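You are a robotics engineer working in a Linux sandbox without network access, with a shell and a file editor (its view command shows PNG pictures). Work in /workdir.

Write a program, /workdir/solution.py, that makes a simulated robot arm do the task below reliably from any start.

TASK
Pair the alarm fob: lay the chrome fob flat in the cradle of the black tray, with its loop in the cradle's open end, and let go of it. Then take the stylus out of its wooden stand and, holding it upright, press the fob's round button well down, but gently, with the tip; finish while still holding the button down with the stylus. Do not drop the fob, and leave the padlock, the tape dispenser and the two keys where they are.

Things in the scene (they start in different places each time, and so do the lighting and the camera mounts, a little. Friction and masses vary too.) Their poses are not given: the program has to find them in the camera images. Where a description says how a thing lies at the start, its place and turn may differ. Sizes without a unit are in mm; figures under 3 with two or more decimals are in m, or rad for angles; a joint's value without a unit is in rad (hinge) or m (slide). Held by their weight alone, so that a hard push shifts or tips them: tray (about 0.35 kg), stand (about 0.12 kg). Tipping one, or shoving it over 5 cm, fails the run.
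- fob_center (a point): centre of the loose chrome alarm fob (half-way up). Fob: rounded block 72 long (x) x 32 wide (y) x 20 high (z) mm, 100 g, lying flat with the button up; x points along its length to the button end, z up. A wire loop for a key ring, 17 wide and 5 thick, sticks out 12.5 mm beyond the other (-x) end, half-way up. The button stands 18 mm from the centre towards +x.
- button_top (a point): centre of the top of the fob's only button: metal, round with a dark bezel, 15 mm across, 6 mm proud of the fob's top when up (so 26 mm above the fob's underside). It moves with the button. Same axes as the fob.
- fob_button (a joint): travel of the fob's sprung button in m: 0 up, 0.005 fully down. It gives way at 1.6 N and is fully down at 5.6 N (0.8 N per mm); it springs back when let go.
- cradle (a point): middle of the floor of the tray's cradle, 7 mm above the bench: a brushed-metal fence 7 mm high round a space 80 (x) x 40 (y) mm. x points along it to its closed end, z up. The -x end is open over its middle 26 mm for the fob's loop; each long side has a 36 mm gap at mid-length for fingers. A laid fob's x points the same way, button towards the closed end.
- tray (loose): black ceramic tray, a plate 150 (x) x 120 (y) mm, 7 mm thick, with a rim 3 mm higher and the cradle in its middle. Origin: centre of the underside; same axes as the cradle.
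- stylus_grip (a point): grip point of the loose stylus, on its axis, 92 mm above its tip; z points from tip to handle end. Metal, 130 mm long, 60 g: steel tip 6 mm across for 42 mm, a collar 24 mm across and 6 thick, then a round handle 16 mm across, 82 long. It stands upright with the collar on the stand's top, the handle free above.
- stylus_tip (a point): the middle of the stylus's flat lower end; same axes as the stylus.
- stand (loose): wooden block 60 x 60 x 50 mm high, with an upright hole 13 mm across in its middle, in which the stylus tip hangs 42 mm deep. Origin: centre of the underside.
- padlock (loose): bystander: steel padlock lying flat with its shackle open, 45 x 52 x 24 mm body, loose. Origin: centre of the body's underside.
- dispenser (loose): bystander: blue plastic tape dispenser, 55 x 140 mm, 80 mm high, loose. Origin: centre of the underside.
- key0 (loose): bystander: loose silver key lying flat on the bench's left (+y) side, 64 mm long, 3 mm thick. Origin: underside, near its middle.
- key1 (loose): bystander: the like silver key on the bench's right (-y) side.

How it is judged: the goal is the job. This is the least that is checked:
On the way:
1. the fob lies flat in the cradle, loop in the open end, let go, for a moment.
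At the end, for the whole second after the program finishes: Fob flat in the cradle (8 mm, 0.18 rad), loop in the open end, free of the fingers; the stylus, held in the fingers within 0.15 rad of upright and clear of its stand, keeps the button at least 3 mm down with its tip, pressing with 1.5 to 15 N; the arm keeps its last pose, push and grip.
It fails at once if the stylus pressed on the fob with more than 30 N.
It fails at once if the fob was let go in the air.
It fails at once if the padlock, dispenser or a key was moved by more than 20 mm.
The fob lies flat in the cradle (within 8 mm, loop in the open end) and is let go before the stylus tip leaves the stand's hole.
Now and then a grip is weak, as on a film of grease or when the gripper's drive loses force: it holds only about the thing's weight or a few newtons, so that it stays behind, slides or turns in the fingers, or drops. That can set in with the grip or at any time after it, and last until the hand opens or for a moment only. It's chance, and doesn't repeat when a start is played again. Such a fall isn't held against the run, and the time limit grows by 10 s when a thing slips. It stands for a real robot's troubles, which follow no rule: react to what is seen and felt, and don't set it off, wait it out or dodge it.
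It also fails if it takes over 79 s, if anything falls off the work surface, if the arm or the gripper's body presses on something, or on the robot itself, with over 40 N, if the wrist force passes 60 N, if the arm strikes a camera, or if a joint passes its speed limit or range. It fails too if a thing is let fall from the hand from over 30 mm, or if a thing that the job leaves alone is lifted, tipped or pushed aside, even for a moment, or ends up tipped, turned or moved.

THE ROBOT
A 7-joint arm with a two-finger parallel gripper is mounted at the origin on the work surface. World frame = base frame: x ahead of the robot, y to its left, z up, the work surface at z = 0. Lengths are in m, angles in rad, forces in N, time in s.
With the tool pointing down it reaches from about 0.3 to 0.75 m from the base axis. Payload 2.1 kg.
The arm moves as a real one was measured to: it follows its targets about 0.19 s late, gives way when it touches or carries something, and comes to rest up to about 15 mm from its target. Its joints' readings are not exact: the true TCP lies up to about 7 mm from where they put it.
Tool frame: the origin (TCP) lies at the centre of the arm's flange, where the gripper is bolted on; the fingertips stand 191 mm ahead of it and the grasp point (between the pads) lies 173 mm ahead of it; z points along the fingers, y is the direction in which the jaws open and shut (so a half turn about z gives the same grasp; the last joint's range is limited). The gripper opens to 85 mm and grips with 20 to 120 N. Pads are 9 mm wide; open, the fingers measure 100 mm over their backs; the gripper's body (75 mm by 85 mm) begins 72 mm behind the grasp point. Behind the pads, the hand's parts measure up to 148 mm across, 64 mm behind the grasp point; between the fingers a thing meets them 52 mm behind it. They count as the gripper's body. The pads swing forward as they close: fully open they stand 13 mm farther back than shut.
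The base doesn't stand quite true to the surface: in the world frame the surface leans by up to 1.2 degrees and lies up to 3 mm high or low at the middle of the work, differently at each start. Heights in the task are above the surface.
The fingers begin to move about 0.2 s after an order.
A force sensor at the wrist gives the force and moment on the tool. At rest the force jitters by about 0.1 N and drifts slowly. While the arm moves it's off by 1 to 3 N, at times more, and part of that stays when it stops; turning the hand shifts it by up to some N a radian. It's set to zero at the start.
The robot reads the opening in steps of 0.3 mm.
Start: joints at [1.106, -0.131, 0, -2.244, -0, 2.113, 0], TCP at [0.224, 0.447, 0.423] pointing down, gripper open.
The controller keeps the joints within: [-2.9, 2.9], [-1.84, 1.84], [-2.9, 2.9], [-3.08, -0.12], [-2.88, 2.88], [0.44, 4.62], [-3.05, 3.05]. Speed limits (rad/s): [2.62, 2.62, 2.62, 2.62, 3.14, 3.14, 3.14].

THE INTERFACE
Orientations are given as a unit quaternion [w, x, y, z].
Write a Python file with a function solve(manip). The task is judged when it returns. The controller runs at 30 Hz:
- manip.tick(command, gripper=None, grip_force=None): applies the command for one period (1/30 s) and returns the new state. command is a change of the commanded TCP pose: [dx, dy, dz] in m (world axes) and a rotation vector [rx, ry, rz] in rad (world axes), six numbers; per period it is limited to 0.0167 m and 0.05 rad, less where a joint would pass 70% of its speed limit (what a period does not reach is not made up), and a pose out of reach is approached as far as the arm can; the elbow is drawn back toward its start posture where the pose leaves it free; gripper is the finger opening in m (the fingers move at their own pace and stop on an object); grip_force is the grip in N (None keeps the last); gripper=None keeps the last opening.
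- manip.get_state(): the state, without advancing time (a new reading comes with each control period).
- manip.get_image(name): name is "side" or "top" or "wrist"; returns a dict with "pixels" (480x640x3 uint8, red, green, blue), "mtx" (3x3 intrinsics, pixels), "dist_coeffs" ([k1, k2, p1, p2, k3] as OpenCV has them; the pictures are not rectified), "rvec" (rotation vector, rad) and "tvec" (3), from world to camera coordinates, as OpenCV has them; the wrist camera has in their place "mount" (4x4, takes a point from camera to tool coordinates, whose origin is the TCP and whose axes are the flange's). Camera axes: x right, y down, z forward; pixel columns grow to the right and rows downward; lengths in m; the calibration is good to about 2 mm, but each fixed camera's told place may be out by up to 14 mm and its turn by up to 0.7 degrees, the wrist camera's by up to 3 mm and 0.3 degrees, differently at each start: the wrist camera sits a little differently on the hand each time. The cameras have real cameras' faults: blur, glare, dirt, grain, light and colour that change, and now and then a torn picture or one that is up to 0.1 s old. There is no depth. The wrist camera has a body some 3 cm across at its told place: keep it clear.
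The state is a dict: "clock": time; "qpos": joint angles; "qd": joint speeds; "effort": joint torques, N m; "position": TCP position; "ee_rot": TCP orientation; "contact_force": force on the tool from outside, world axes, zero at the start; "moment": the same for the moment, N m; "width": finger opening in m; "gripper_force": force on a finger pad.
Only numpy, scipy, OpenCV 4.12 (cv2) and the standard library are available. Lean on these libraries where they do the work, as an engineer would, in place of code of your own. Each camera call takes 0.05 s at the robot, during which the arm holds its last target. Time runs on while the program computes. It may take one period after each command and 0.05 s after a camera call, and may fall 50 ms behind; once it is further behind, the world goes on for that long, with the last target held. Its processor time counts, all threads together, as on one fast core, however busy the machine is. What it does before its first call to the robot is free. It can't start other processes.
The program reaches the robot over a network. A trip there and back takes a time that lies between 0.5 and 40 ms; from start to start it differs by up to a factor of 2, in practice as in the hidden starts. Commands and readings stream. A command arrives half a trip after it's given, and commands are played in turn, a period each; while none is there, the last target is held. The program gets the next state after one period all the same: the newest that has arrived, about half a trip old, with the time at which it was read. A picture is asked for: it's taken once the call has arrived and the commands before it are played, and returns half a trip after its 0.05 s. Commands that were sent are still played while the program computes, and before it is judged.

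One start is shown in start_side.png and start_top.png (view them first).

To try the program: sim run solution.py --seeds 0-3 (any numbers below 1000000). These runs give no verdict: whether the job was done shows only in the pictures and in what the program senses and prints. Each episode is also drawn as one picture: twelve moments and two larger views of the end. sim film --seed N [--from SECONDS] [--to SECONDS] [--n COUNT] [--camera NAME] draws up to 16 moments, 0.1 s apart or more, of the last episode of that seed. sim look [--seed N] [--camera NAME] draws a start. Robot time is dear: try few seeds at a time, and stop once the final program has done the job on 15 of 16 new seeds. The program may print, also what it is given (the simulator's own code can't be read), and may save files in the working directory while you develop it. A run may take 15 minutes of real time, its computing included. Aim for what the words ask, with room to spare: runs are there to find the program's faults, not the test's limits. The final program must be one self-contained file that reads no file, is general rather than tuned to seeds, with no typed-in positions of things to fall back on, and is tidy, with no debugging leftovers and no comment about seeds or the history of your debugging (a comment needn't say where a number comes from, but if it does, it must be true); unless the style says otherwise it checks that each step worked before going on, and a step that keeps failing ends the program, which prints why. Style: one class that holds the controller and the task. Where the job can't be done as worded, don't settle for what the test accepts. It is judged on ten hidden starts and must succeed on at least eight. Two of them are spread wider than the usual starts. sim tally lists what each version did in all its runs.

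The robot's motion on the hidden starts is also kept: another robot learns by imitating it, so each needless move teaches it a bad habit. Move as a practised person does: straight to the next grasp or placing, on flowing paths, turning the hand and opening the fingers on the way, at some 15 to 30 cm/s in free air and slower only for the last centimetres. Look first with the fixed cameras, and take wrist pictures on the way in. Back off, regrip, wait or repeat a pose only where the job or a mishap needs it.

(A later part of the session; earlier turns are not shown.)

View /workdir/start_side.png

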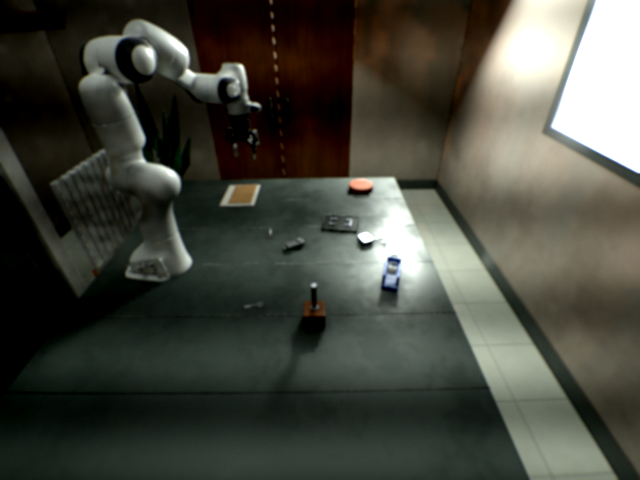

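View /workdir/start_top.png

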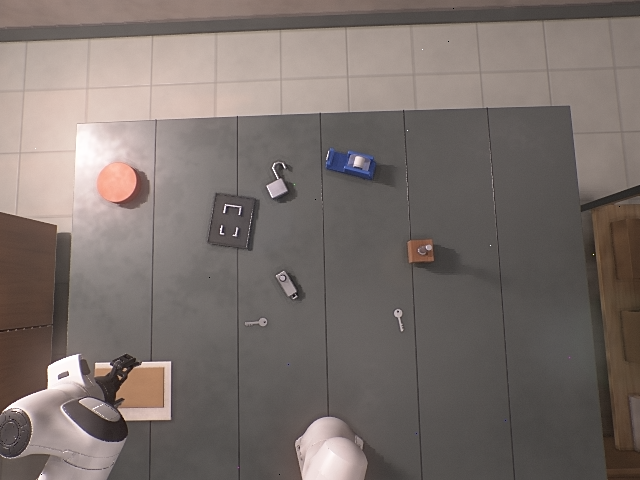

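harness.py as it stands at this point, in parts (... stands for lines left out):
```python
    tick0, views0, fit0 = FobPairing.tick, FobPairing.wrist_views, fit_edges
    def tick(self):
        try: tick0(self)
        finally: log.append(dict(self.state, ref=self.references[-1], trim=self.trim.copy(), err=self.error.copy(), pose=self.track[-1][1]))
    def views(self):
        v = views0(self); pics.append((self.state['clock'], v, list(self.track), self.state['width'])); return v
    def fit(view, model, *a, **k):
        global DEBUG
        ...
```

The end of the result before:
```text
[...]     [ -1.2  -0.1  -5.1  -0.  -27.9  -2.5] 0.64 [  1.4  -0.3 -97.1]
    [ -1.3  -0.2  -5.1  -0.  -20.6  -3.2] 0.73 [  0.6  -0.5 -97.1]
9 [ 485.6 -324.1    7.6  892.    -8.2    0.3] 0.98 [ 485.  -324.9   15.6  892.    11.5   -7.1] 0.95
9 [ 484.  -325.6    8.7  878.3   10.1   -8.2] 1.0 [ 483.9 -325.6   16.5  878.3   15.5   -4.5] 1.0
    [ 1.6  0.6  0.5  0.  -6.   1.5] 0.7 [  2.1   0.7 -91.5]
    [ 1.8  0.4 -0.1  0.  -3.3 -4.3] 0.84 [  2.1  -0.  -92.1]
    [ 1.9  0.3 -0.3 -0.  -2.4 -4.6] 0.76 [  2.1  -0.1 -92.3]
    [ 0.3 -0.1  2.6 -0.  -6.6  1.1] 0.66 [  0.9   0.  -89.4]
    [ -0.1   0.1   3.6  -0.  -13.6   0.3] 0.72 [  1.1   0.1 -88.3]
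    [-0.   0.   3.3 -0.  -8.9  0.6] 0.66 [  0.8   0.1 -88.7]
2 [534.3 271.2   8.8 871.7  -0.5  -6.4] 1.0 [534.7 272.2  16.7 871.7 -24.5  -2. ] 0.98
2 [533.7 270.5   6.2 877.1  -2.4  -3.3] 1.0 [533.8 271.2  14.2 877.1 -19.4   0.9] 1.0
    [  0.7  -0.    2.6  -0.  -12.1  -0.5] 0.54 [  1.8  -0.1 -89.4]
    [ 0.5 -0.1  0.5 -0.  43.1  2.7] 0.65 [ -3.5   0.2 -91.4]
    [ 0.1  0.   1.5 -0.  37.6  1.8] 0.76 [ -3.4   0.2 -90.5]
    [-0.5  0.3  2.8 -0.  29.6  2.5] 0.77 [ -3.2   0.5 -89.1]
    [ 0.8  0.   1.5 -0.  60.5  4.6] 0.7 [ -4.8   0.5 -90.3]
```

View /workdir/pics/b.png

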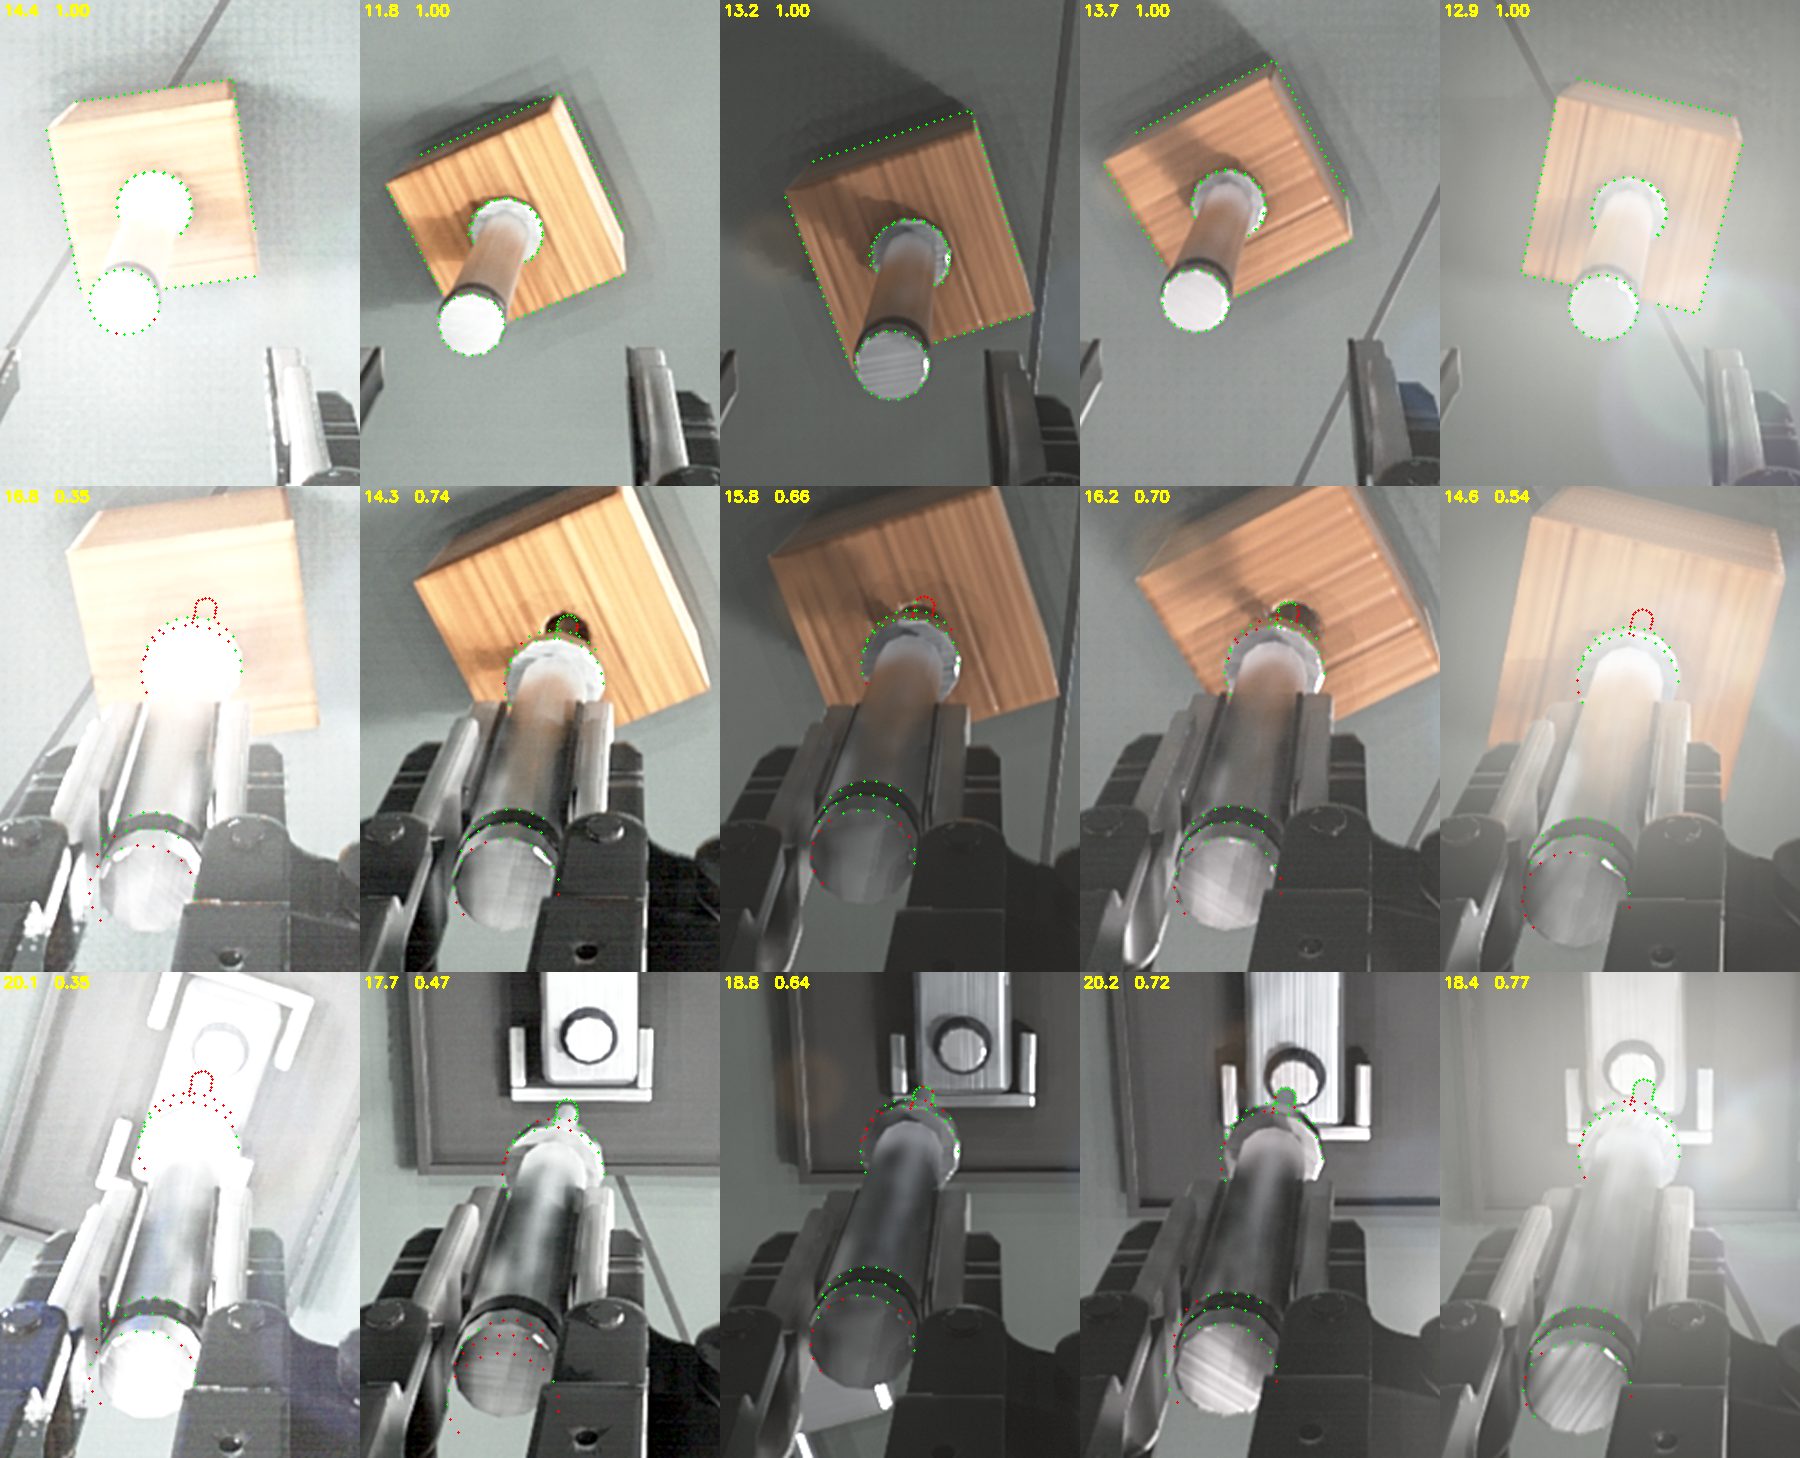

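```bash
cd /workdir; python3 - <<'E'
s=open('p_vision.py').read()
s=s.replace('''    circle(0, 38, 7.8, 1, 0.3, 14, 4.2),
    circle(0, 34, 8.1, 1, 0.4, 8, 2.0),
    circle(0, 30, 8.1, -1, 0.4, 8, 2.0),
''','''    circle(0, 38, 7.8, 0, 0.3, 8, 2.0) * [-1, -1, 1, -1, -1, 1, 1, 1],
    circle(0, 34, 8.0, 1, 0.3, 12, 2.4),
    circle(0, 30, 8.0, -1, 0.3, 12, 2.4),
''')
open('p_vision.py','w').write(s)
E
cat > p_task.py <<'E'


# ------------------------------------------------------------------------ controller and task

PERIOD = 1 / 30
LAG_TICKS = 6                      # how late the arm follows its targets
PICTURE_AGE = 0.065                # of a picture when the camera call returns
TOOL_FROM_HAND = np.array([[1, 0, 0, 0], [0, -1, 0, 0], [0, 0, -1, 0.173], [0, 0, 0, 1.0]])
HAND_FROM_TOOL = np.linalg.inv(TOOL_FROM_HAND)
XY, Z, TURN = [0, 1], [2], [3, 4, 5]

SPEED, TURN_SPEED, RAMP = 0.26, 1.2, 0.6
WRIST_RANGE = 2.95                 # usable turn of the last joint
WORK_AREA = (0.20, 0.86, -0.54, 0.54)
GRIP, FIRM_GRIP = 50.0, 120.0
FOB_OPENING, SMALL_OPENING = 0.060, 0.050
FOB_WIDTH, HANDLE_WIDTH = 32 * MM, 16 * MM

FOB_GRASP = 21.5 * MM              # grasp point above the fob's underside: fingertips 5 mm up
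CRADLE_FLOOR = 7 * MM
BUTTON = np.array([18, 0, 26]) * MM
GRIP_TO_TIP = np.array([0, 0, -92]) * MM
TIP_IN_STAND = 8 * MM
OVER_STYLUS = 0.18                 # grasp point height at which the fingers clear the stylus
PRESS_FORCE = 8.0
BUMP_FORCE = 22.0

ON_BENCH = (0.02, 0.02, 0.01, 0.1, 0.012, 0.012)
SMALL_TURNS = [level(0, 0, 0, a) for a in (-0.06, 0.0, 0.06)]


def shifts(zs, pitches=(0.0,)):
    return [np.array([0, 0, z, 0, pitch, 0]) for z in zs for pitch in pitches]


class FobPairing:
    """Drives the arm along a sum of smooth, overlapping strokes and works through the task.

    A step that goes wrong raises RuntimeError; run() then recovers and tries again.
    """

    def __init__(self, manip):
        self.manip = manip
        self.state = manip.get_state()
        self.hand = self.read_hand()
        self.commanded = self.hand @ HAND_FROM_TOOL
        self.time = 0.0
        self.goal = pose_of(self.hand)         # where the strokes under way will end
        self.strokes = []
        self.floor = None                      # height the hand is sinking to, if any
        self.sink_limit = self.sink_speed = 0.0
        self.point = np.zeros(3)               # the point of the hand's frame that is steered
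        self.trim = np.zeros(2)
        self.trimming = True
        self.references = deque([self.goal.copy()] * LAG_TICKS, maxlen=LAG_TICKS)
        self.track = deque([(self.state["clock"], self.goal.copy())], maxlen=10)
        self.forces = deque([np.zeros(3)] * 12, maxlen=12)
        self.opening, self.grip = None, GRIP
        self.holding = None                    # width of the thing between the fingers
        self.held = None                       # its pose in the hand's frame
        self.mount_error = np.eye(4)
        self.fob = self.tray = self.stand = self.fob_in_tray = None

    # ---- motion

    def read_hand(self):
        tool = np.eye(4)
        tool[:3, :3] = Rotation.from_quat(self.state["ee_rot"], scalar_first=True).as_matrix()
        tool[:3, 3] = self.state["position"]
        return tool @ TOOL_FROM_HAND

    def sense(self, state):
        self.state = state
        self.hand = self.read_hand()
        pose = pose_of(self.hand)
        pose[3] = self.track[-1][1][3] + wrap(pose[3] - self.track[-1][1][3])
        self.track.append((state["clock"], pose))

    def force(self):
        return np.mean(list(self.forces)[-3:], axis=0)

    @staticmethod
    def progress(t, duration):
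        """Share of a stroke done after time t: smooth ramps with a steady speed between them."""
        ramp = min(RAMP, duration / 2)

        def covered(t):
            u = np.clip(t / ramp, 0, 1)
            return ramp * (u ** 3 - u ** 4 / 2) + np.maximum(t - ramp, 0)

        return (covered(t) - covered(t - duration + ramp)) / (duration - ramp)

    def reference(self):
        self.strokes = [s for s in self.strokes if self.time < s[0] + s[1]]
        return self.goal - sum(step * (1 - self.progress(self.time - start, duration))
                               for start, duration, step in self.strokes)

    def stroke(self, axes, values, duration, delay=0.0):
        """Add a stroke that brings some axes of the hand's pose to new values."""
        step = np.zeros(6)
        step[axes] = values - self.goal[axes]
        self.goal = self.goal + step
        self.strokes.append((self.time + delay, duration, step))

    def sink(self, floor, limit):
        """Let the hand sink to a height, slowing as it gets there; may be changed on the way."""
        self.floor, self.sink_limit = floor, limit

    def lift(self, height, duration):
        self.floor, self.sink_speed, self.trimming = None, 0.0, True
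        self.stroke(Z, self.goal[2] + height, duration)

    def halt(self):
        """Drop all motion under way."""
        self.goal = self.reference()
        self.strokes, self.floor, self.sink_speed = [], None, 0.0

    def remaining(self):
        return max([start + duration - self.time for start, duration, _ in self.strokes], default=0)

    def tick(self):
        """One control period, with a watch on the wrist force and on the grip."""
        self.time += PERIOD
        if self.floor is not None:
            room = max(self.goal[2] - self.floor, 0)
            wanted = min(self.sink_limit, np.sqrt(0.2 * room), 6 * room + 0.006)
            self.sink_speed += np.clip(wanted - self.sink_speed, -0.4 * PERIOD, 0.25 * PERIOD)
            self.goal[2] -= min(self.sink_speed * PERIOD, room)
        reference = self.reference()
        target = matrix(reference + level(*self.trim, 0)) @ HAND_FROM_TOOL
        turn = Rotation.from_matrix(target[:3, :3] @ self.commanded[:3, :3].T).as_rotvec()
        command = np.r_[target[:3, 3] - self.commanded[:3, 3], turn]
        self.commanded = target
        self.sense(self.manip.tick(command, self.opening, self.grip))
        self.forces.append(np.asarray(self.state["contact_force"]))

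        # Near the end of a move, an integrator trims out the sideways error that friction leaves.
        due = self.references[0]
        speed = np.linalg.norm((self.references[1] - due)[:2]) / PERIOD
        self.references.append(reference)
        if self.trimming:
            change = 3.0 * self.offset_to(due) if speed < 0.05 else -3.0 * self.trim
            self.trim = np.clip(self.trim + PERIOD * change, -0.015, 0.015)

        if self.holding and self.state["width"] < self.holding - 7 * MM:
            self.holding = None
            raise RuntimeError("it slipped out of the fingers")
        if self.holding and self.state["gripper_force"] < 0.65 * GRIP:
            self.grip = FIRM_GRIP
        if np.linalg.norm(self.force()) > BUMP_FORCE and self.goal[2] <= reference[2]:
            raise RuntimeError("the hand bumped into something")

    def offset_to(self, pose):
        """How far the steered point still has to go sideways to be as in the given pose."""
        return (apply(matrix(pose), self.point) - apply(self.hand, self.point))[:2]

    def wait(self, seconds):
        for _ in range(round(seconds / PERIOD)):
            self.tick()

    def wait_until(self, done, seconds):
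        for _ in range(round(seconds / PERIOD)):
            if done():
                return
            self.tick()

    def travel(self, pose, delay=0.0, mind_stylus=True):
        """Plan a straight move to a pose, arching over the standing stylus if it is in the way."""
        start = self.goal.copy()
        duration = RAMP + max(np.linalg.norm(pose[:3] - start[:3]) / SPEED,
                              np.abs(pose[3:] - start[3:]).max() / TURN_SPEED, 0.2)
        times = np.arange(0, duration, PERIOD)
        path = start[:2] + self.progress(times, duration)[:, None] * (pose[:2] - start[:2])
        gaps = np.linalg.norm(path - self.stand[:2], axis=1)
        near = times[gaps < min(0.105, gaps[0] - 0.005)]
        if mind_stylus and len(near):
            top = max(self.stand[2] + OVER_STYLUS + (0.01 if self.holding else 0), pose[2])
            if start[2] < top:
                rise = RAMP + (top - start[2]) / SPEED
                delay = max(delay, rise - near[0])
                self.stroke(Z, top, delay + near[0])
            else:
                self.stroke(Z, top, max(near[-1] + 0.2, 0.8), delay)
            if pose[2] < top:
                fall = max(RAMP + (top - pose[2]) / SPEED, duration - near[-1] + 0.2)
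                self.stroke(Z, pose[2], fall, delay + near[-1] - 0.2)
        else:
            self.stroke(Z, pose[2], duration, delay)
        self.stroke(XY + TURN, pose[XY + TURN], duration, delay)

    def arrive(self, drop, on_the_way=None):
        """Run the planned move until it curves into a descent by drop and is slow enough to look."""
        self.wait(self.remaining() - 0.45)
        self.sink(self.goal[2] - drop, 0.1)
        self.wait(0.1)
        if on_the_way:
            on_the_way()
        self.wait(self.remaining() - 0.05)

    def reachable_yaw(self, yaw, place):
        """The yaw nearest to the given one that the last joint allows at a place."""
        bearing = np.arctan2(place[1], place[0])
        return np.clip(yaw, bearing - WRIST_RANGE, bearing + WRIST_RANGE)

    def home_in(self, measure, gate, tolerance, name):
        """Steer by wrist pictures to the pose that measure() gives, staying gate above it.

        Returns that pose as soon as two pictures agree on it.
        """
        seen = []
        for _ in range(9):
            pose = measure()
            if pose is None:
                self.wait(0.15)
                continue
            pose[3] = self.reachable_yaw(self.goal[3] + wrap(pose[3] - self.goal[3]), pose)
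            agreeing = [p for p in seen[-2:]
                        if np.linalg.norm((p - pose)[:3] * (1, 1, 0.5)) < tolerance]
            seen.append(pose)
            if agreeing:
                pose = (3 * pose + agreeing[-1]) / 4
            step = np.abs(pose - self.goal)
            duration = 0.35 + max(np.linalg.norm(step[:2]) / 0.08, step[3:].max() / 0.6)
            self.stroke(XY + TURN, pose[XY + TURN], duration)
            if self.goal[2] < pose[2] + gate - 6 * MM:
                self.stroke(Z, pose[2] + gate, 0.5)
            self.sink(pose[2] + gate, 0.09)
            if agreeing:
                return pose
            self.wait(max(duration, 0.4) if len(seen) == 1 else 0.2)
        raise RuntimeError(f"the wrist camera doesn't show the {name} clearly")

    def descend(self, z, speed, gate, tolerance, threshold):
        """Sink to z, passing the height gate only when lined up to within tolerance.

        Ends early, and returns True, when the hand is pushed up with threshold newtons.
        """
        rest, waited, passed = np.median(self.forces, axis=0)[2], 0.0, False
        while self.force()[2] - rest < threshold:
            if self.goal[2] <= z + 0.5 * MM:
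                return False
            if not passed:
                rest = np.median(self.forces, axis=0)[2]
                lined_up = np.linalg.norm(self.offset_to(self.goal)) < tolerance * (1 + waited / 2)
                at_gate = self.goal[2] < gate + 3 * MM
                passed = lined_up and at_gate
                waited += PERIOD * at_gate
                if waited > 2.5:
                    raise RuntimeError("the arm can't line up")
                self.sink(z if lined_up else gate, speed)
            self.tick()
        return True

    def rest_here(self):
        """Stop a descent that has met something and take most of the push off."""
        self.halt()
        self.trimming = False
        self.stroke(Z, max(self.goal[2], self.hand[2, 3] - 2 * MM), 0.2)

    def close_on(self, size, name):
        self.opening, self.grip = 0.0, GRIP
        widths = deque(maxlen=3)

        def stopped():
            widths.append(self.state["width"])
            return len(widths) == 3 and widths[0] - widths[-1] < 0.5 * MM and widths[0] < size + 8 * MM

        self.wait_until(stopped, 1.5)
        if abs(self.state["width"] - size) > 5 * MM:
            raise RuntimeError(f"the fingers didn't close on the {name}")
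        self.holding = size

    def open_to(self, opening):
        self.opening, self.holding, self.point = opening, None, np.zeros(3)
        self.wait_until(lambda: self.state["width"] > opening - 8 * MM, 1.0)

    # ---- looking

    def top_view(self):
        image = self.manip.get_image("top")
        to_camera = np.eye(4)
        to_camera[:3, :3] = cv2.Rodrigues(np.asarray(image["rvec"], float))[0]
        to_camera[:3, 3] = np.ravel(image["tvec"])
        return make_view(image, to_camera)

    def wrist_views(self):
        """One wrist picture, as a view of the world and as a view of the hand's frame."""
        image = self.manip.get_image("wrist")
        self.sense(self.manip.get_state())
        clocks, poses = map(np.array, zip(*self.track))
        then = matrix([np.interp(clocks[-1] - PICTURE_AGE, clocks, axis) for axis in poses.T])
        from_hand = np.linalg.inv(image["mount"]) @ TOOL_FROM_HAND @ self.mount_error
        world, own = make_view(image, from_hand @ np.linalg.inv(then)), make_view(image, from_hand)
        world.hidden = lambda points: self.hand_hides(apply(np.linalg.inv(then), points), own.eye)
        return world, own

    def hand_hides(self, points, eye):
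        """Which points of the hand's frame lie behind the gripper or the thing it holds."""
        half = self.state["width"] / 2
        rods = []
        for side in (1, -1):
            rods += [((0, side * (half + 0.004), -0.012), (0, side * (half + 0.006), 0.03), 0.007),
                     ((0, side * (half + 0.012), 0.035), (0, side * 0.03, 0.06), 0.014)]
        if self.holding == FOB_WIDTH:
            rods += [(*apply(matrix(self.held), [(-0.026, 0, 0.012), (0.026, 0, 0.012)]), 0.019)]
        elif self.holding:
            rods += [(*apply(matrix(self.held), [(0, 0, -0.046), (0, 0, 0.038)]), 0.012)]
        return np.any([behind_rod(points, eye, *rod) for rod in rods], axis=0)

    def survey(self):
        """Find the wrist camera's seat from the fingers, and the three things from above."""
        for _ in range(4):
            offset, found = fit_edges(self.wrist_views()[1], FINGERS, np.zeros(6),
                                      (0.002, 0.002, 0.002, 0.004, 1e-4, 1e-4), 5 * MM)
            if found > 0.7:
                self.mount_error = matrix(offset)
                break
        for _ in range(5):
            view = self.top_view()
            poses, matches = zip(*(find(view, model, WORK_AREA) for model in (FOB, TRAY, STAND)))
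            self.note("top", np.r_[poses[0][:4], poses[1][:4], poses[2][:4]], min(matches))  #DBG
            if min(matches) > 0.5:
                self.fob, self.tray, self.stand = poses
                return
        raise RuntimeError("the top camera doesn't show the fob, the tray and the stand")

    def sight_tray(self, world, search):
        pose, found = fit_edges(world, TRAY, level(*self.tray[:4]), ON_BENCH, search, SMALL_TURNS)
        self.note("tray", pose, found)  #DBG
        if found > 0.6:
            self.tray = pose
        return found > 0.6

    # ---- the fob

    def choose_fob_grasp(self):
        """Which way round to take the fob (0 or pi) so that the hand turns least, and its yaw."""
        def cost(flip):
            bearings = [np.arctan2(p[1], p[0]) for p in (self.fob, self.tray)]
            turns = [wrap(p[3] + flip - b) for p, b in zip((self.fob, self.tray), bearings)]
            take, lay = np.add(turns, bearings)
            beyond = np.maximum(np.abs(turns) - WRIST_RANGE + 0.05, 0)
            return abs(take - self.goal[3]) + abs(lay - take) + 0.25 * flip + beyond @ (40, 400), take

        flip = min((0.0, np.pi), key=cost)
        return flip, self.reachable_yaw(cost(flip)[1], self.fob)

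    def pick_fob(self, first):
        flip, yaw = self.choose_fob_grasp()
        rough = self.fob.copy()
        spread = ON_BENCH if first else ON_BENCH[:4] + (0.06, 0.06)

        def measure():
            pose, found = fit_edges(self.wrist_views()[0], FOB, level(*self.fob[:4]), spread, 0.03,
                                    SMALL_TURNS)
            self.note("fob", pose, found)  #DBG
            if found < 0.65:
                return None
            self.fob = pose
            return level(*pose[:2], pose[2] + FOB_GRASP + (0 if first else 2 * MM), pose[3] + flip)

        self.travel(level(*self.fob[:2], self.fob[2] + 0.115, yaw))
        self.opening = FOB_OPENING
        self.arrive(0.035)
        grasp = self.home_in(measure, 0.028, 2.5 * MM, "fob")
        if first:
            # The top camera is off by much the same for everything it sees.
            for other in (self.tray, self.stand):
                other[:3] += (self.fob - rough)[:3] * (1, 1, 0.7)
        if self.descend(grasp[2], 0.07, grasp[2] + 0.022, 5 * MM, 5.0):
            self.rest_here()
        self.close_on(FOB_WIDTH, "fob")
        self.note("fgrasp", self.hand[:3, 3] - grasp[:3], 1)  #DBG
        x, _, z = apply(np.linalg.inv(self.hand), self.fob[:3])
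        self.held = level(x, 0, z, flip)

    def sight_held_fob(self, own):
        """Measure how the fob sits in the fingers; it may have slid or turned."""
        for spread, search, variants in (
                ((0.005, 0.001, 0.003, 0.02, 0.05, 0.01), 0.006, shifts([0])),
                ((0.01, 0.001, 0.01, 0.02, 0.3, 0.01), 0.012,
                 shifts([0, -0.008], np.arange(-0.9, 1, 0.15)))):
            pose, found = fit_edges(own, FOB, self.held, spread, search, variants)
            self.note("held", pose, found)  #DBG
            if found > 0.65:
                self.held = pose
                return

    def lay_fob(self):
        bearing = np.arctan2(self.tray[1], self.tray[0])
        yaw = self.reachable_yaw(bearing + wrap(self.tray[3] - self.held[3] - bearing), self.tray)

        def measure():
            world, own = self.wrist_views()
            self.sight_held_fob(own)
            if not self.sight_tray(world, 0.022):
                return None
            # The hand tilts to level a fob that has turned between the pads.
            tilt = self.held[4] * np.cos(self.held[3])
            pose = level(0, 0, 0, self.tray[3] - self.held[3])
            pose[4] = -np.clip(tilt, -0.5, 0.5) if abs(tilt) > 0.1 else 0.0
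            pose[:3] = self.tray[:3] + (0, 0, CRADLE_FLOOR) - apply(matrix(pose), self.held[:3])
            return pose

        self.lift(max(self.tray[2] + 0.07 - self.goal[2], 0.01), 0.8)
        self.travel(level(*self.tray[:2], self.goal[2] + 0.005, yaw), 0.3)
        self.arrive(0.018)
        for last in (False, True):
            seat = self.home_in(measure, 0.018, 1.5 * MM, "cradle")
            touched = self.descend(seat[2] - 0.016, 0.03, seat[2] + 0.011, 2 * MM, 3.0)
            self.note("laid", self.hand[:3, 3] - seat[:3], touched)  #DBG
            if not touched:
                raise RuntimeError("the fob didn't meet the cradle's floor")
            self.rest_here()
            if last or self.hand[2, 3] < seat[2] + 5 * MM:
                break
            self.lift(0.028, 0.6)
            self.wait(0.7)
        self.open_to(SMALL_OPENING)

    def fob_is_seated(self):
        """Look whether the fob lies in the cradle, the right way round, and note where."""
        for _ in range(2):
            world, _ = self.wrist_views()
            if not self.sight_tray(world, 0.008):
                continue
            seat = matrix(self.tray) @ matrix(level(0, 0, CRADLE_FLOOR))
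            pose, found = fit_edges(world, FOB, pose_of(seat), (0.005, 0.005, 0.001, 0.1, 0.03, 0.03),
                                    0.008, SMALL_TURNS)
            x, y, _, yaw, pitch, roll = pose_of(np.linalg.inv(seat) @ matrix(pose))
            self.note("check", [x, y, _, yaw, pitch, roll], found)  #DBG
            if (found > 0.55 and abs(x) < 5.5 * MM and abs(y) + 0.03 * abs(yaw) < 5.5 * MM
                    and np.hypot(pitch, roll) < 0.1):
                self.fob, self.fob_in_tray = pose, level(x, y, CRADLE_FLOOR, yaw)
                return True
        return False

    def seat_fob(self, first):
        if self.holding is None:
            if not first and self.refind_fob():
                return
            self.pick_fob(first)
        self.lay_fob()
        if not self.fob_is_seated():
            raise RuntimeError("the fob doesn't lie in the cradle")

    def look_down_on(self, spot, height, opening):
        """Open the empty hand and raise it over a spot; returns the view from there."""
        self.opening, self.point = opening, np.zeros(3)
        self.wait(0.3)
        self.lift(np.clip(height - self.goal[2], 0, 0.05), 0.7)
        self.travel(level(*spot[:2], height, self.reachable_yaw(self.goal[3], spot)), 0.4)
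        self.wait(self.remaining() + 0.25)
        return self.wrist_views()[0]

    def search(self, model, world, spot, floor):
        """Look for a thing near a spot in a wrist view, or else from above with the arm aside."""
        area = spot[0] - 0.17, spot[0] + 0.17, spot[1] - 0.17, spot[1] + 0.17
        pose, match = find(world, model, area, floor)
        self.note("search", pose, match)  #DBG
        if match > 0.5:
            return pose
        bearing = np.arctan2(spot[1], spot[0])
        bearing -= 0.6 * np.sign(bearing)
        aside = 0.4 * np.array([np.cos(bearing), np.sin(bearing)])
        self.travel(level(*aside, 0.24, self.reachable_yaw(self.goal[3], aside)))
        self.wait(self.remaining() + 0.2)
        pose, match = find(self.top_view(), model, WORK_AREA, floor)
        self.note("search top", pose, match)  #DBG
        if match < 0.5:
            raise RuntimeError("no camera shows it lying as it can be picked up")
        return pose

    def refind_fob(self):
        """Find the fob again after a mishap; True if it turns out to lie in the cradle."""
        spot = self.mishap_spot
        world = self.look_down_on(spot, self.fob[2] + 0.14, FOB_OPENING)
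        self.fob = self.search(FOB, world, spot, self.fob[2])
        return np.linalg.norm((self.fob - self.tray)[:2]) < 0.02 and self.fob_is_seated()

    # ---- the stylus

    def pick_stylus(self):
        yaw = self.reachable_yaw(self.goal[3], self.stand)

        def measure():
            world, _ = self.wrist_views()
            stand, found = fit_edges(world, STAND, level(*self.stand[:4]), ON_BENCH, 0.025, SMALL_TURNS)
            self.note("stand", stand, found)  #DBG
            if found < 0.55:
                return None
            self.stand = stand
            stylus, found = fit_edges(world, STYLUS, stand + level(0, 0, TIP_IN_STAND),
                                      (0.002, 0.002, 0.001, 1e-4, 0.015, 0.015), 0.004)
            self.note("stylus", stylus, found)  #DBG
            return level(*apply(matrix(stylus), -GRIP_TO_TIP), yaw) if found > 0.6 else None

        self.opening = SMALL_OPENING
        self.lift(0.035, 0.7)
        self.travel(level(*self.stand[:2], self.stand[2] + OVER_STYLUS + 0.02, yaw), 0.35)
        self.arrive(0.035)
        grasp = self.home_in(measure, 0.035, 1.5 * MM, "stylus in its stand")
        if self.descend(grasp[2], 0.06, grasp[2] + 0.008, 1.8 * MM, 5.0):
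            self.rest_here()
        self.close_on(HANDLE_WIDTH, "stylus")
        self.note("sgrasp", self.hand[:3, 3] - grasp[:3], 1)  #DBG
        self.held = np.zeros(6)

    def sight_held_stylus(self, own):
        """Measure how the stylus sits in the fingers; it may have slid or turned."""
        for spread, variants in (
                ((0.002, 0.001, 0.005, 1e-4, 0.03, 0.008), shifts(np.arange(-6, 7, 1.5) * MM)),
                ((0.003, 0.001, 0.05, 1e-4, 0.3, 0.008),
                 [v - self.held * (0, 0, 1, 0, 1, 0)
                  for v in shifts(np.arange(-50, 16, 3) * MM, np.arange(-0.3, 0.31, 0.05))])):
            pose, found = fit_edges(own, HELD_STYLUS, self.held, spread, 0.0, variants)
            self.note("heldS", np.r_[pose, apply(matrix(pose), GRIP_TO_TIP)], found)  #DBG
            if found > 0.55:
                self.held = pose
                break
            if fit_edges(own, HANDLE_BAND, self.held, (0.001, 0.001, 0.002, 1e-4, 0.005, 0.005))[1] > 0.7:
                break
        self.point = apply(matrix(self.held), GRIP_TO_TIP)

    def draw_stylus(self):
        """Lift the stylus out of the hole; if it stays behind, set it down again."""
        z = self.goal[2]
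        self.trimming = False
        self.stroke(Z, z + 0.088, 1.2)
        self.floor, self.sink_speed = None, 0.0
        self.wait(0.6)
        self.sight_held_stylus(self.wrist_views()[1])
        if self.held[2] < -10 * MM:
            self.halt()
            self.wait(0.3)
            self.descend(z - 0.005, 0.04, 1.0, 1.0, 3.0)
            self.rest_here()
            self.open_to(SMALL_OPENING)
            raise RuntimeError("the stylus slid in the fingers")
        self.trimming = True

    def press_button(self):
        button = apply(matrix(self.fob), BUTTON)
        yaw = self.reachable_yaw(self.goal[3], button)

        def measure():
            world, own = self.wrist_views()
            self.sight_held_stylus(own)
            if not self.sight_tray(world, 0.012):
                return None
            self.fob = pose_of(matrix(self.tray) @ matrix(self.fob_in_tray))
            pose, found = fit_edges(world, FOB, self.fob, (0.002, 0.002, 0.0007, 0.03, 0.005, 0.005), 0.004)
            self.note("fob2", np.r_[pose, (pose - self.fob)[:3]], found)  #DBG
            if found > 0.6:
                self.fob = pose
            # The hand tilts to bring a stylus that has turned between the pads upright.
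            pose = level(0, 0, 0, yaw)
            pose[4] = -self.held[4] if abs(self.held[4]) > 0.05 else 0.0
            pose[:3] = apply(matrix(self.fob), BUTTON) - apply(matrix(pose), self.point)
            return pose

        self.travel(level(*button[:2], button[2] - self.point[2] + 0.062, yaw), 0.05, mind_stylus=False)
        self.arrive(0.03, lambda: self.sight_held_stylus(self.wrist_views()[1]))
        touch = self.home_in(measure, 0.012, 1.5 * MM, "button")
        lowest = touch[2] + min(self.held[2], 0) - 0.05
        if not self.descend(lowest, 0.028, touch[2] + 0.005, 2 * MM, 2.5):
            raise RuntimeError("the stylus met nothing")
        self.halt()
        self.trimming = False
        contact, steady = self.hand[2, 3], 0
        for _ in range(150):
            push = self.force()[2] - self.rest_force
            steady = steady + 1 if abs(push - PRESS_FORCE) < 1.3 else 0
            if steady == 8 or self.goal[2] < lowest:
                break
            self.goal[2] -= PERIOD * np.clip(0.005 * (PRESS_FORCE - push), -0.025, 0.025)
            self.tick()
        self.sight_held_stylus(self.wrist_views()[1])
        lean = np.arccos(np.clip((self.hand @ matrix(self.held))[2, 2], -1, 1))
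        miss = apply(self.hand, self.point) - apply(matrix(self.fob), BUTTON)
        self.note("press", np.r_[miss, contact - self.hand[2, 3], lean], push)  #DBG
        if steady < 8:
            raise RuntimeError("the push on the button didn't settle")
        if lean > 0.12 or np.linalg.norm(miss[:2]) > 6.5 * MM or contact - self.hand[2, 3] < 1.2 * MM:
            raise RuntimeError("the stylus doesn't hold the button down upright")
        print(f"Done: the button is held down with {push:.1f} N, the tip "
              f"{np.linalg.norm(miss[:2]) / MM:.1f} mm off its centre, leaning {lean:.2f} rad.")

    def use_stylus(self, first):
        if self.holding is None:
            self.pick_stylus()
            self.draw_stylus()
        else:
            self.lift(max(self.hand[2, 3] - self.goal[2], 0) + 0.02, 0.6)
            self.wait(0.3)
        self.press_button()

    # ---- the whole job

    def note(self, tag, pose, found):  #DBG
        print(f"{self.state['clock']:.2f} {tag} {np.round(np.array(pose) * 1e3, 1).tolist()} {found:.2f}")  #DBG
  #DBG
    def run(self):
        self.survey()
        for step in (self.seat_fob, self.use_stylus):
            for attempt in range(4):
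                try:
                    step(first=attempt == 0)
                    break
                except RuntimeError as mishap:
                    print(f"{self.state['clock']:.1f} s, {step.__name__}: {mishap}")
                    self.mishap_spot = self.hand[:3, 3].copy()
                    self.halt()
            else:
                raise RuntimeError(f"{step.__name__} keeps failing")


def solve(manip):
    try:
        FobPairing(manip).run()
    except RuntimeError as reason:
        print("Stopped:", reason)
E
python3 - <<'E'
s=open('/workdir/p_task.py').read()
s=s.replace("rest, waited, passed = np.median(self.forces, axis=0)[2], 0.0, False\n        while self.force()[2] - rest <","self.rest_force, waited, passed = np.median(self.forces, axis=0)[2], 0.0, False\n        while self.force()[2] - self.rest_force <").replace("                rest = np.median","                self.rest_force = np.median")
s=s.replace("        self.opening, self.grip = None","        self.rest_force = 0.0                  # upward force read just before a touch\n        self.mishap_spot = None\n        self.opening, self.grip = None")
open('/workdir/p_task.py','w').write(s)
s=open('/workdir/p_vision.py').read()
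s=s.replace("search=0.0, hidden=None, variants=(0.0,))","search=0.0, variants=(0.0,))").replace("""sideways, variants which changes of pose to try, and hidden(points) which points can't be seen.""","sideways, and variants which changes to the guess to try.")
s=s.replace("    if hidden is not None:\n        keep &= ~hidden(","    if view.hidden is not None:\n        keep &= ~view.hidden(").replace("eye=np.linalg.inv(to_camera)[:3, 3])","eye=np.linalg.inv(to_camera)[:3, 3], hidden=None)")
s=s.replace("    if search:\n","    if search or len(variants) > 1:\n")
s=s.replace("""    margin = search * scale + 25
""","""    margin = search * scale + (25 if len(variants) < 10 else 120)
""")
s=s.replace("steps = np.arange(-search * scale, search * scale + 1, 2.5)","steps = 2.5 * np.arange(-int(search * scale / 2.5), int(search * scale / 2.5) + 1)")
s=s.replace('''HELD_STYLUS = thing([
    circle(0, 38, 7.8, 0, 0.3, 8, 2.0) * [-1, -1, 1, -1, -1, 1, 1, 1],
    circle(0, 34, 8.0, 1, 0.3, 12, 2.4),
    circle(0, 30, 8.0, -1, 0.3, 12, 2.4),
''','''HANDLE_BAND = thing([circle(0, 34, 8.0, 1, 0.3, 12, 2.4), circle(0, 30, 8.0, -1, 0.3, 12, 2.4)])
HELD_STYLUS = thing([
    HANDLE_BAND.edges,
    circle(0, 38, 7.8, 0, 0.3, 8, 2.0) * [-1, -1, 1, -1, -1, 1, 1, 1],
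''')
open('/workdir/p_vision.py','w').write(s)
s=open('/workdir/harness.py').read()
s=s.replace("err=self.error.copy()","err=np.r_[self.offset_to(self.references[0]),self.references[0][2]-self.hand[2,3]]").replace("self.state['clock'], v, list","self.state['clock'], [SimpleNamespace(**dict(vars(x),hidden=None)) for x in v], list")
open('/workdir/harness.py','w').write(s)
E
bash go.sh 1 0 3; python3 show.py 1
```

View /workdir/pics/a.png

```text
seed 1: ran (20.81 s, 0.25 s of it while the program computed)
  peaks (forces smoothed over 0.04 s; joint_speed as a share of its limit): {'wrist_N': 7.54, 'joint_speed': 0.26}
  printed:
    0.06 top [558.0, 64.0, 0.0, -554.3, 634.0, -254.0, 0.0, -93.8, 594.0, 172.0, 0.0, 153.3] 0.70
    3.31 fob [574.1, 47.6, 1.8, -589.9, -2.0, -1.1] 0.93
    4.00 fob [573.8, 48.6, 0.2, -583.1, -1.0, -2.9] 0.92
    5.27 fgrasp [2.6, 1.1, 2.6] 1.00
    7.43 held [-0.8, -0.3, -23.5, 2.7, -7.4, -1.7] 0.83
    7.43 tray [651.7, -274.6, 2.7, -99.0, 3.8, 4.2] 0.79
    7.93 held [-1.1, -0.3, -23.4, 2.4, 1.2, -4.3] 0.88
    7.93 tray [651.6, -275.1, 2.5, -101.5, 5.3, 5.9] 0.90
    8.83 laid [-2.6, 1.3, -1.6] 1.00
    9.22 tray [651.3, -275.0, 2.5, -100.6, 6.9, -4.0] 0.85
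    9.22 check [-0.4, -0.2, -0.4, -17.2, 13.7, -20.7] 0.78
    11.93 stand [611.2, 157.9, 6.4, 130.6, -1.2, -1.0] 1.00
    11.93 stylus [610.7, 158.0, 14.2, 130.6, 6.4, -0.6] 1.00
    12.39 stand [611.1, 158.4, 5.2, 134.7, 3.5, -4.6] 1.00
    12.39 stylus [610.6, 158.5, 12.9, 134.7, 7.4, -1.8] 1.00
    13.93 sgrasp [0.6, -0.4, 2.3] 1.00
    14.58 heldS [1.1, -0.2, -7.3, -0.0, -2.8, -0.4, 1.4, -0.3, -99.3] 0.64
    16.65 heldS [1.5, -0.3, -7.7, 0.0, -6.2, -1.8, 2.1, -0.5, -99.7] 0.71
    17.02 heldS [1.5, -0.2, -7.6, 0.0, -8.6, -0.5, 2.3, -0.3, -99.6] 0.72
    17.02 tray [652.2, -275.3, 2.5, -96.9, 3.3, 1.7] 0.94
    17.02 fob2 [652.2, -274.8, 9.2, -117.9, 2.4, 0.7, 0.4, 0.7, -0.2] 0.96
    17.48 heldS [1.4, -0.2, -7.4, 0.0, -8.6, -0.4, 2.2, -0.2, -99.4] 0.72
    17.48 tray [652.2, -275.9, 3.3, -103.5, 1.4, 2.7] 0.96
    17.48 fob2 [652.0, -275.3, 10.1, -124.6, 1.4, 2.1, 0.2, 0.8, -0.2] 0.88
    19.51 heldS [1.5, -0.3, -7.9, -0.0, 0.2, 0.3, 1.4, -0.2, -99.9] 0.80
    19.51 press [3.7, -0.1, -8.9, 3.6, 11.4] 7.50
    Done: the button is held down with 7.5 N, the tip 3.7 mm off its centre, leaning 0.01 rad.
seed 1 drawn, picture: /workdir/pics/film_36_1.png
seed 0: ran (29.17 s, 0.18 s of it while the program computed)
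  peaks (forces smoothed over 0.04 s; joint_speed as a share of its limit): {'wrist_N': 8.28, 'joint_speed': 0.35}
  printed:
    0.06 top [466.0, 6.0, 0.0, -2065.5, 664.0, -280.0, 0.0, 204.7, 616.0, 234.0, 0.0, 717.3] 0.76
    2.94 fob [461.7, 5.2, 10.5, -2052.3, 9.8, 5.5] 0.97
    3.40 fob [462.2, 5.3, 8.9, -2054.7, 11.5, 2.8] 0.92
    4.73 fgrasp [0.7, 0.5, 1.9] 1.00
    5.7 s, seat_fob: it slipped out of the fingers
    7.57 search [479.9, -10.4, 8.9, -2375.0, 0.0, 0.0] 0.54
    8.40 fob [480.9, -10.3, 7.0, -2360.5, 33.6, 26.9] 0.94
    8.87 fob [480.8, -9.9, 6.2, -2359.6, 33.2, 23.0] 0.91
    10.23 fgrasp [2.1, 0.0, 2.3] 1.00
    14.22 held [0.3, -0.5, -26.5, 3134.7, 52.8, 1.2] 0.80
    14.22 tray [662.3, -278.2, 3.4, 225.7, 2.1, -3.7] 0.98
    14.69 held [0.5, -0.6, -27.2, 3133.1, 49.0, 2.4] 0.90
    14.69 tray [662.6, -278.9, 3.8, 223.8, -2.7, -0.6] 0.97
    15.72 laid [-1.3, 0.9, 0.0] 1.00
    16.12 tray [662.6, -278.9, 3.3, 219.1, -1.9, 5.2] 0.93
    16.12 check [1.8, 0.1, -0.0, 23.1, 9.7, 10.3] 0.75
    19.12 stand [613.4, 238.4, 16.8, 708.6, -3.8, 7.5] 1.00
    19.12 stylus [613.5, 238.3, 24.8, 708.6, -4.9, 15.7] 1.00
    19.58 stand [612.7, 239.8, 15.5, 709.4, -2.4, 9.1] 1.00
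    19.58 stylus [612.9, 239.7, 23.5, 709.4, -1.3, 14.5] 0.93
    19.85 stand [612.5, 239.9, 14.0, 709.6, -5.5, 11.7] 1.00
    19.85 stylus [612.6, 239.7, 22.0, 709.6, -1.7, 16.7] 0.90
    22.02 sgrasp [-1.1, -1.0, -0.8] 1.00
    22.68 heldS [1.4, -0.4, -5.5, 0.0, 33.0, -4.6, -1.6, -0.8, -97.5] 0.62
    25.04 heldS [1.3, -0.7, -5.7, 0.0, 40.0, -8.7, -2.4, -1.5, -97.6] 0.55
    25.41 heldS [0.7, -0.7, -5.4, 0.0, 49.3, -11.0, -3.8, -1.7, -97.2] 0.49
    25.41 tray [662.1, -278.4, 4.2, 216.8, 1.7, 4.9] 0.96
    25.41 fob2 [664.2, -278.0, 11.2, 230.6, 2.1, 4.9, 0.3, -0.0, -0.0] 0.68
    25.88 heldS [1.1, -0.6, -5.4, 0.0, 39.4, -9.5, -2.6, -1.5, -97.3] 0.51
    25.88 tray [662.4, -279.1, 4.2, 221.4, -4.2, 2.9] 0.97
    25.88 fob2 [664.4, -278.7, 11.2, 239.1, -3.8, 2.7, 0.4, -0.1, 0.0] 0.69
    27.87 heldS [0.8, -0.5, -5.3, 0.0, 47.7, -5.8, -3.6, -1.0, -97.2] 0.51
    27.87 press [5.1, -0.9, -7.3, 3.9, 44.9] 7.94
    Done: the button is held down with 7.9 N, the tip 5.2 mm off its centre, leaning 0.04 rad.
seed 0 drawn, picture: /workdir/pics/film_37_0.png
seed 3: ran (21.82 s, 0.26 s of it while the program computed)
  peaks (forces smoothed over 0.04 s; joint_speed as a share of its limit): {'wrist_N': 17.07, 'joint_speed': 0.22}
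  printed:
    0.06 top [484.0, 50.0, 0.0, -141.1, 496.0, -234.0, 0.0, -326.0, 588.0, 318.0, 0.0, 1283.8] 0.77
    2.83 fob [488.7, 61.8, -3.3, -139.7, -4.8, 0.8] 0.92
    3.38 fob [488.7, 61.1, -3.6, -170.3, -2.6, 0.6] 0.88
    4.72 fgrasp [2.2, 1.1, 2.8] 1.00
    6.72 held [-0.2, -0.1, -24.0, -0.6, -49.9, 0.6] 0.85
    6.72 tray [499.8, -224.1, -2.7, -352.7, -2.4, -1.2] 0.83
    7.18 held [0.1, -0.1, -24.0, -0.5, -63.4, 0.8] 0.84
    7.18 tray [499.5, -224.9, -3.8, -358.6, 4.1, -0.8] 0.95
    8.32 laid [0.9, 0.3, -2.5] 1.00
    8.71 tray [500.6, -224.8, -2.4, -357.9, -17.9, 5.4] 0.85
    8.71 check [0.4, 0.5, -1.2, -0.1, -0.0, -6.6] 0.85
    11.91 stand [592.8, 333.9, 7.8, 1343.3, 3.4, -21.6] 1.00
    11.91 stylus [592.8, 334.6, 15.6, 1343.3, -11.9, -29.6] 1.00
    12.41 stand [592.9, 334.7, 6.9, 1345.8, 2.5, -19.4] 0.99
    12.41 stylus [592.7, 335.4, 14.6, 1345.8, -11.0, -27.9] 1.00
    13.91 sgrasp [3.2, 0.8, 1.9] 1.00
    14.57 heldS [1.8, 0.1, 0.4, -0.0, -9.7, -5.8, 2.7, -0.5, -91.6] 0.32
    14.57 heldS [-0.1, -0.2, -6.8, -0.0, -57.7, 1.1, 5.2, -0.1, -98.6] 0.70
    17.19 heldS [-1.4, -0.2, -5.9, -0.0, -29.9, -1.0, 1.3, -0.3, -97.8] 0.59
    17.56 heldS [-1.5, -0.1, -5.7, -0.0, -30.5, -1.2, 1.3, -0.2, -97.6] 0.71
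    17.56 tray [500.9, -225.6, -1.2, -353.9, -12.3, 7.2] 0.92
    17.56 fob2 [500.7, -224.9, 5.4, -352.3, -13.2, 6.7, -0.6, 0.4, -0.3] 0.89
    18.02 heldS [-1.5, 0.0, -5.6, -0.0, -33.2, -0.4, 1.5, -0.0, -97.5] 0.72
    18.02 tray [500.7, -225.9, -1.3, -358.2, -12.4, 8.7] 0.92
    18.02 fob2 [500.6, -225.1, 5.3, -359.1, -13.1, 8.2, -0.5, 0.5, -0.4] 0.91
    20.52 heldS [-1.6, -0.1, -5.6, -0.0, -28.6, -2.4, 1.0, -0.3, -97.5] 0.71
    20.52 press [3.1, -0.6, -6.6, 3.2, 23.7] 8.12
    Done: the button is held down with 8.1 N, the tip 3.2 mm off its centre, leaning 0.02 rad.
seed 3 drawn, picture: /workdir/pics/film_38_3.png
```

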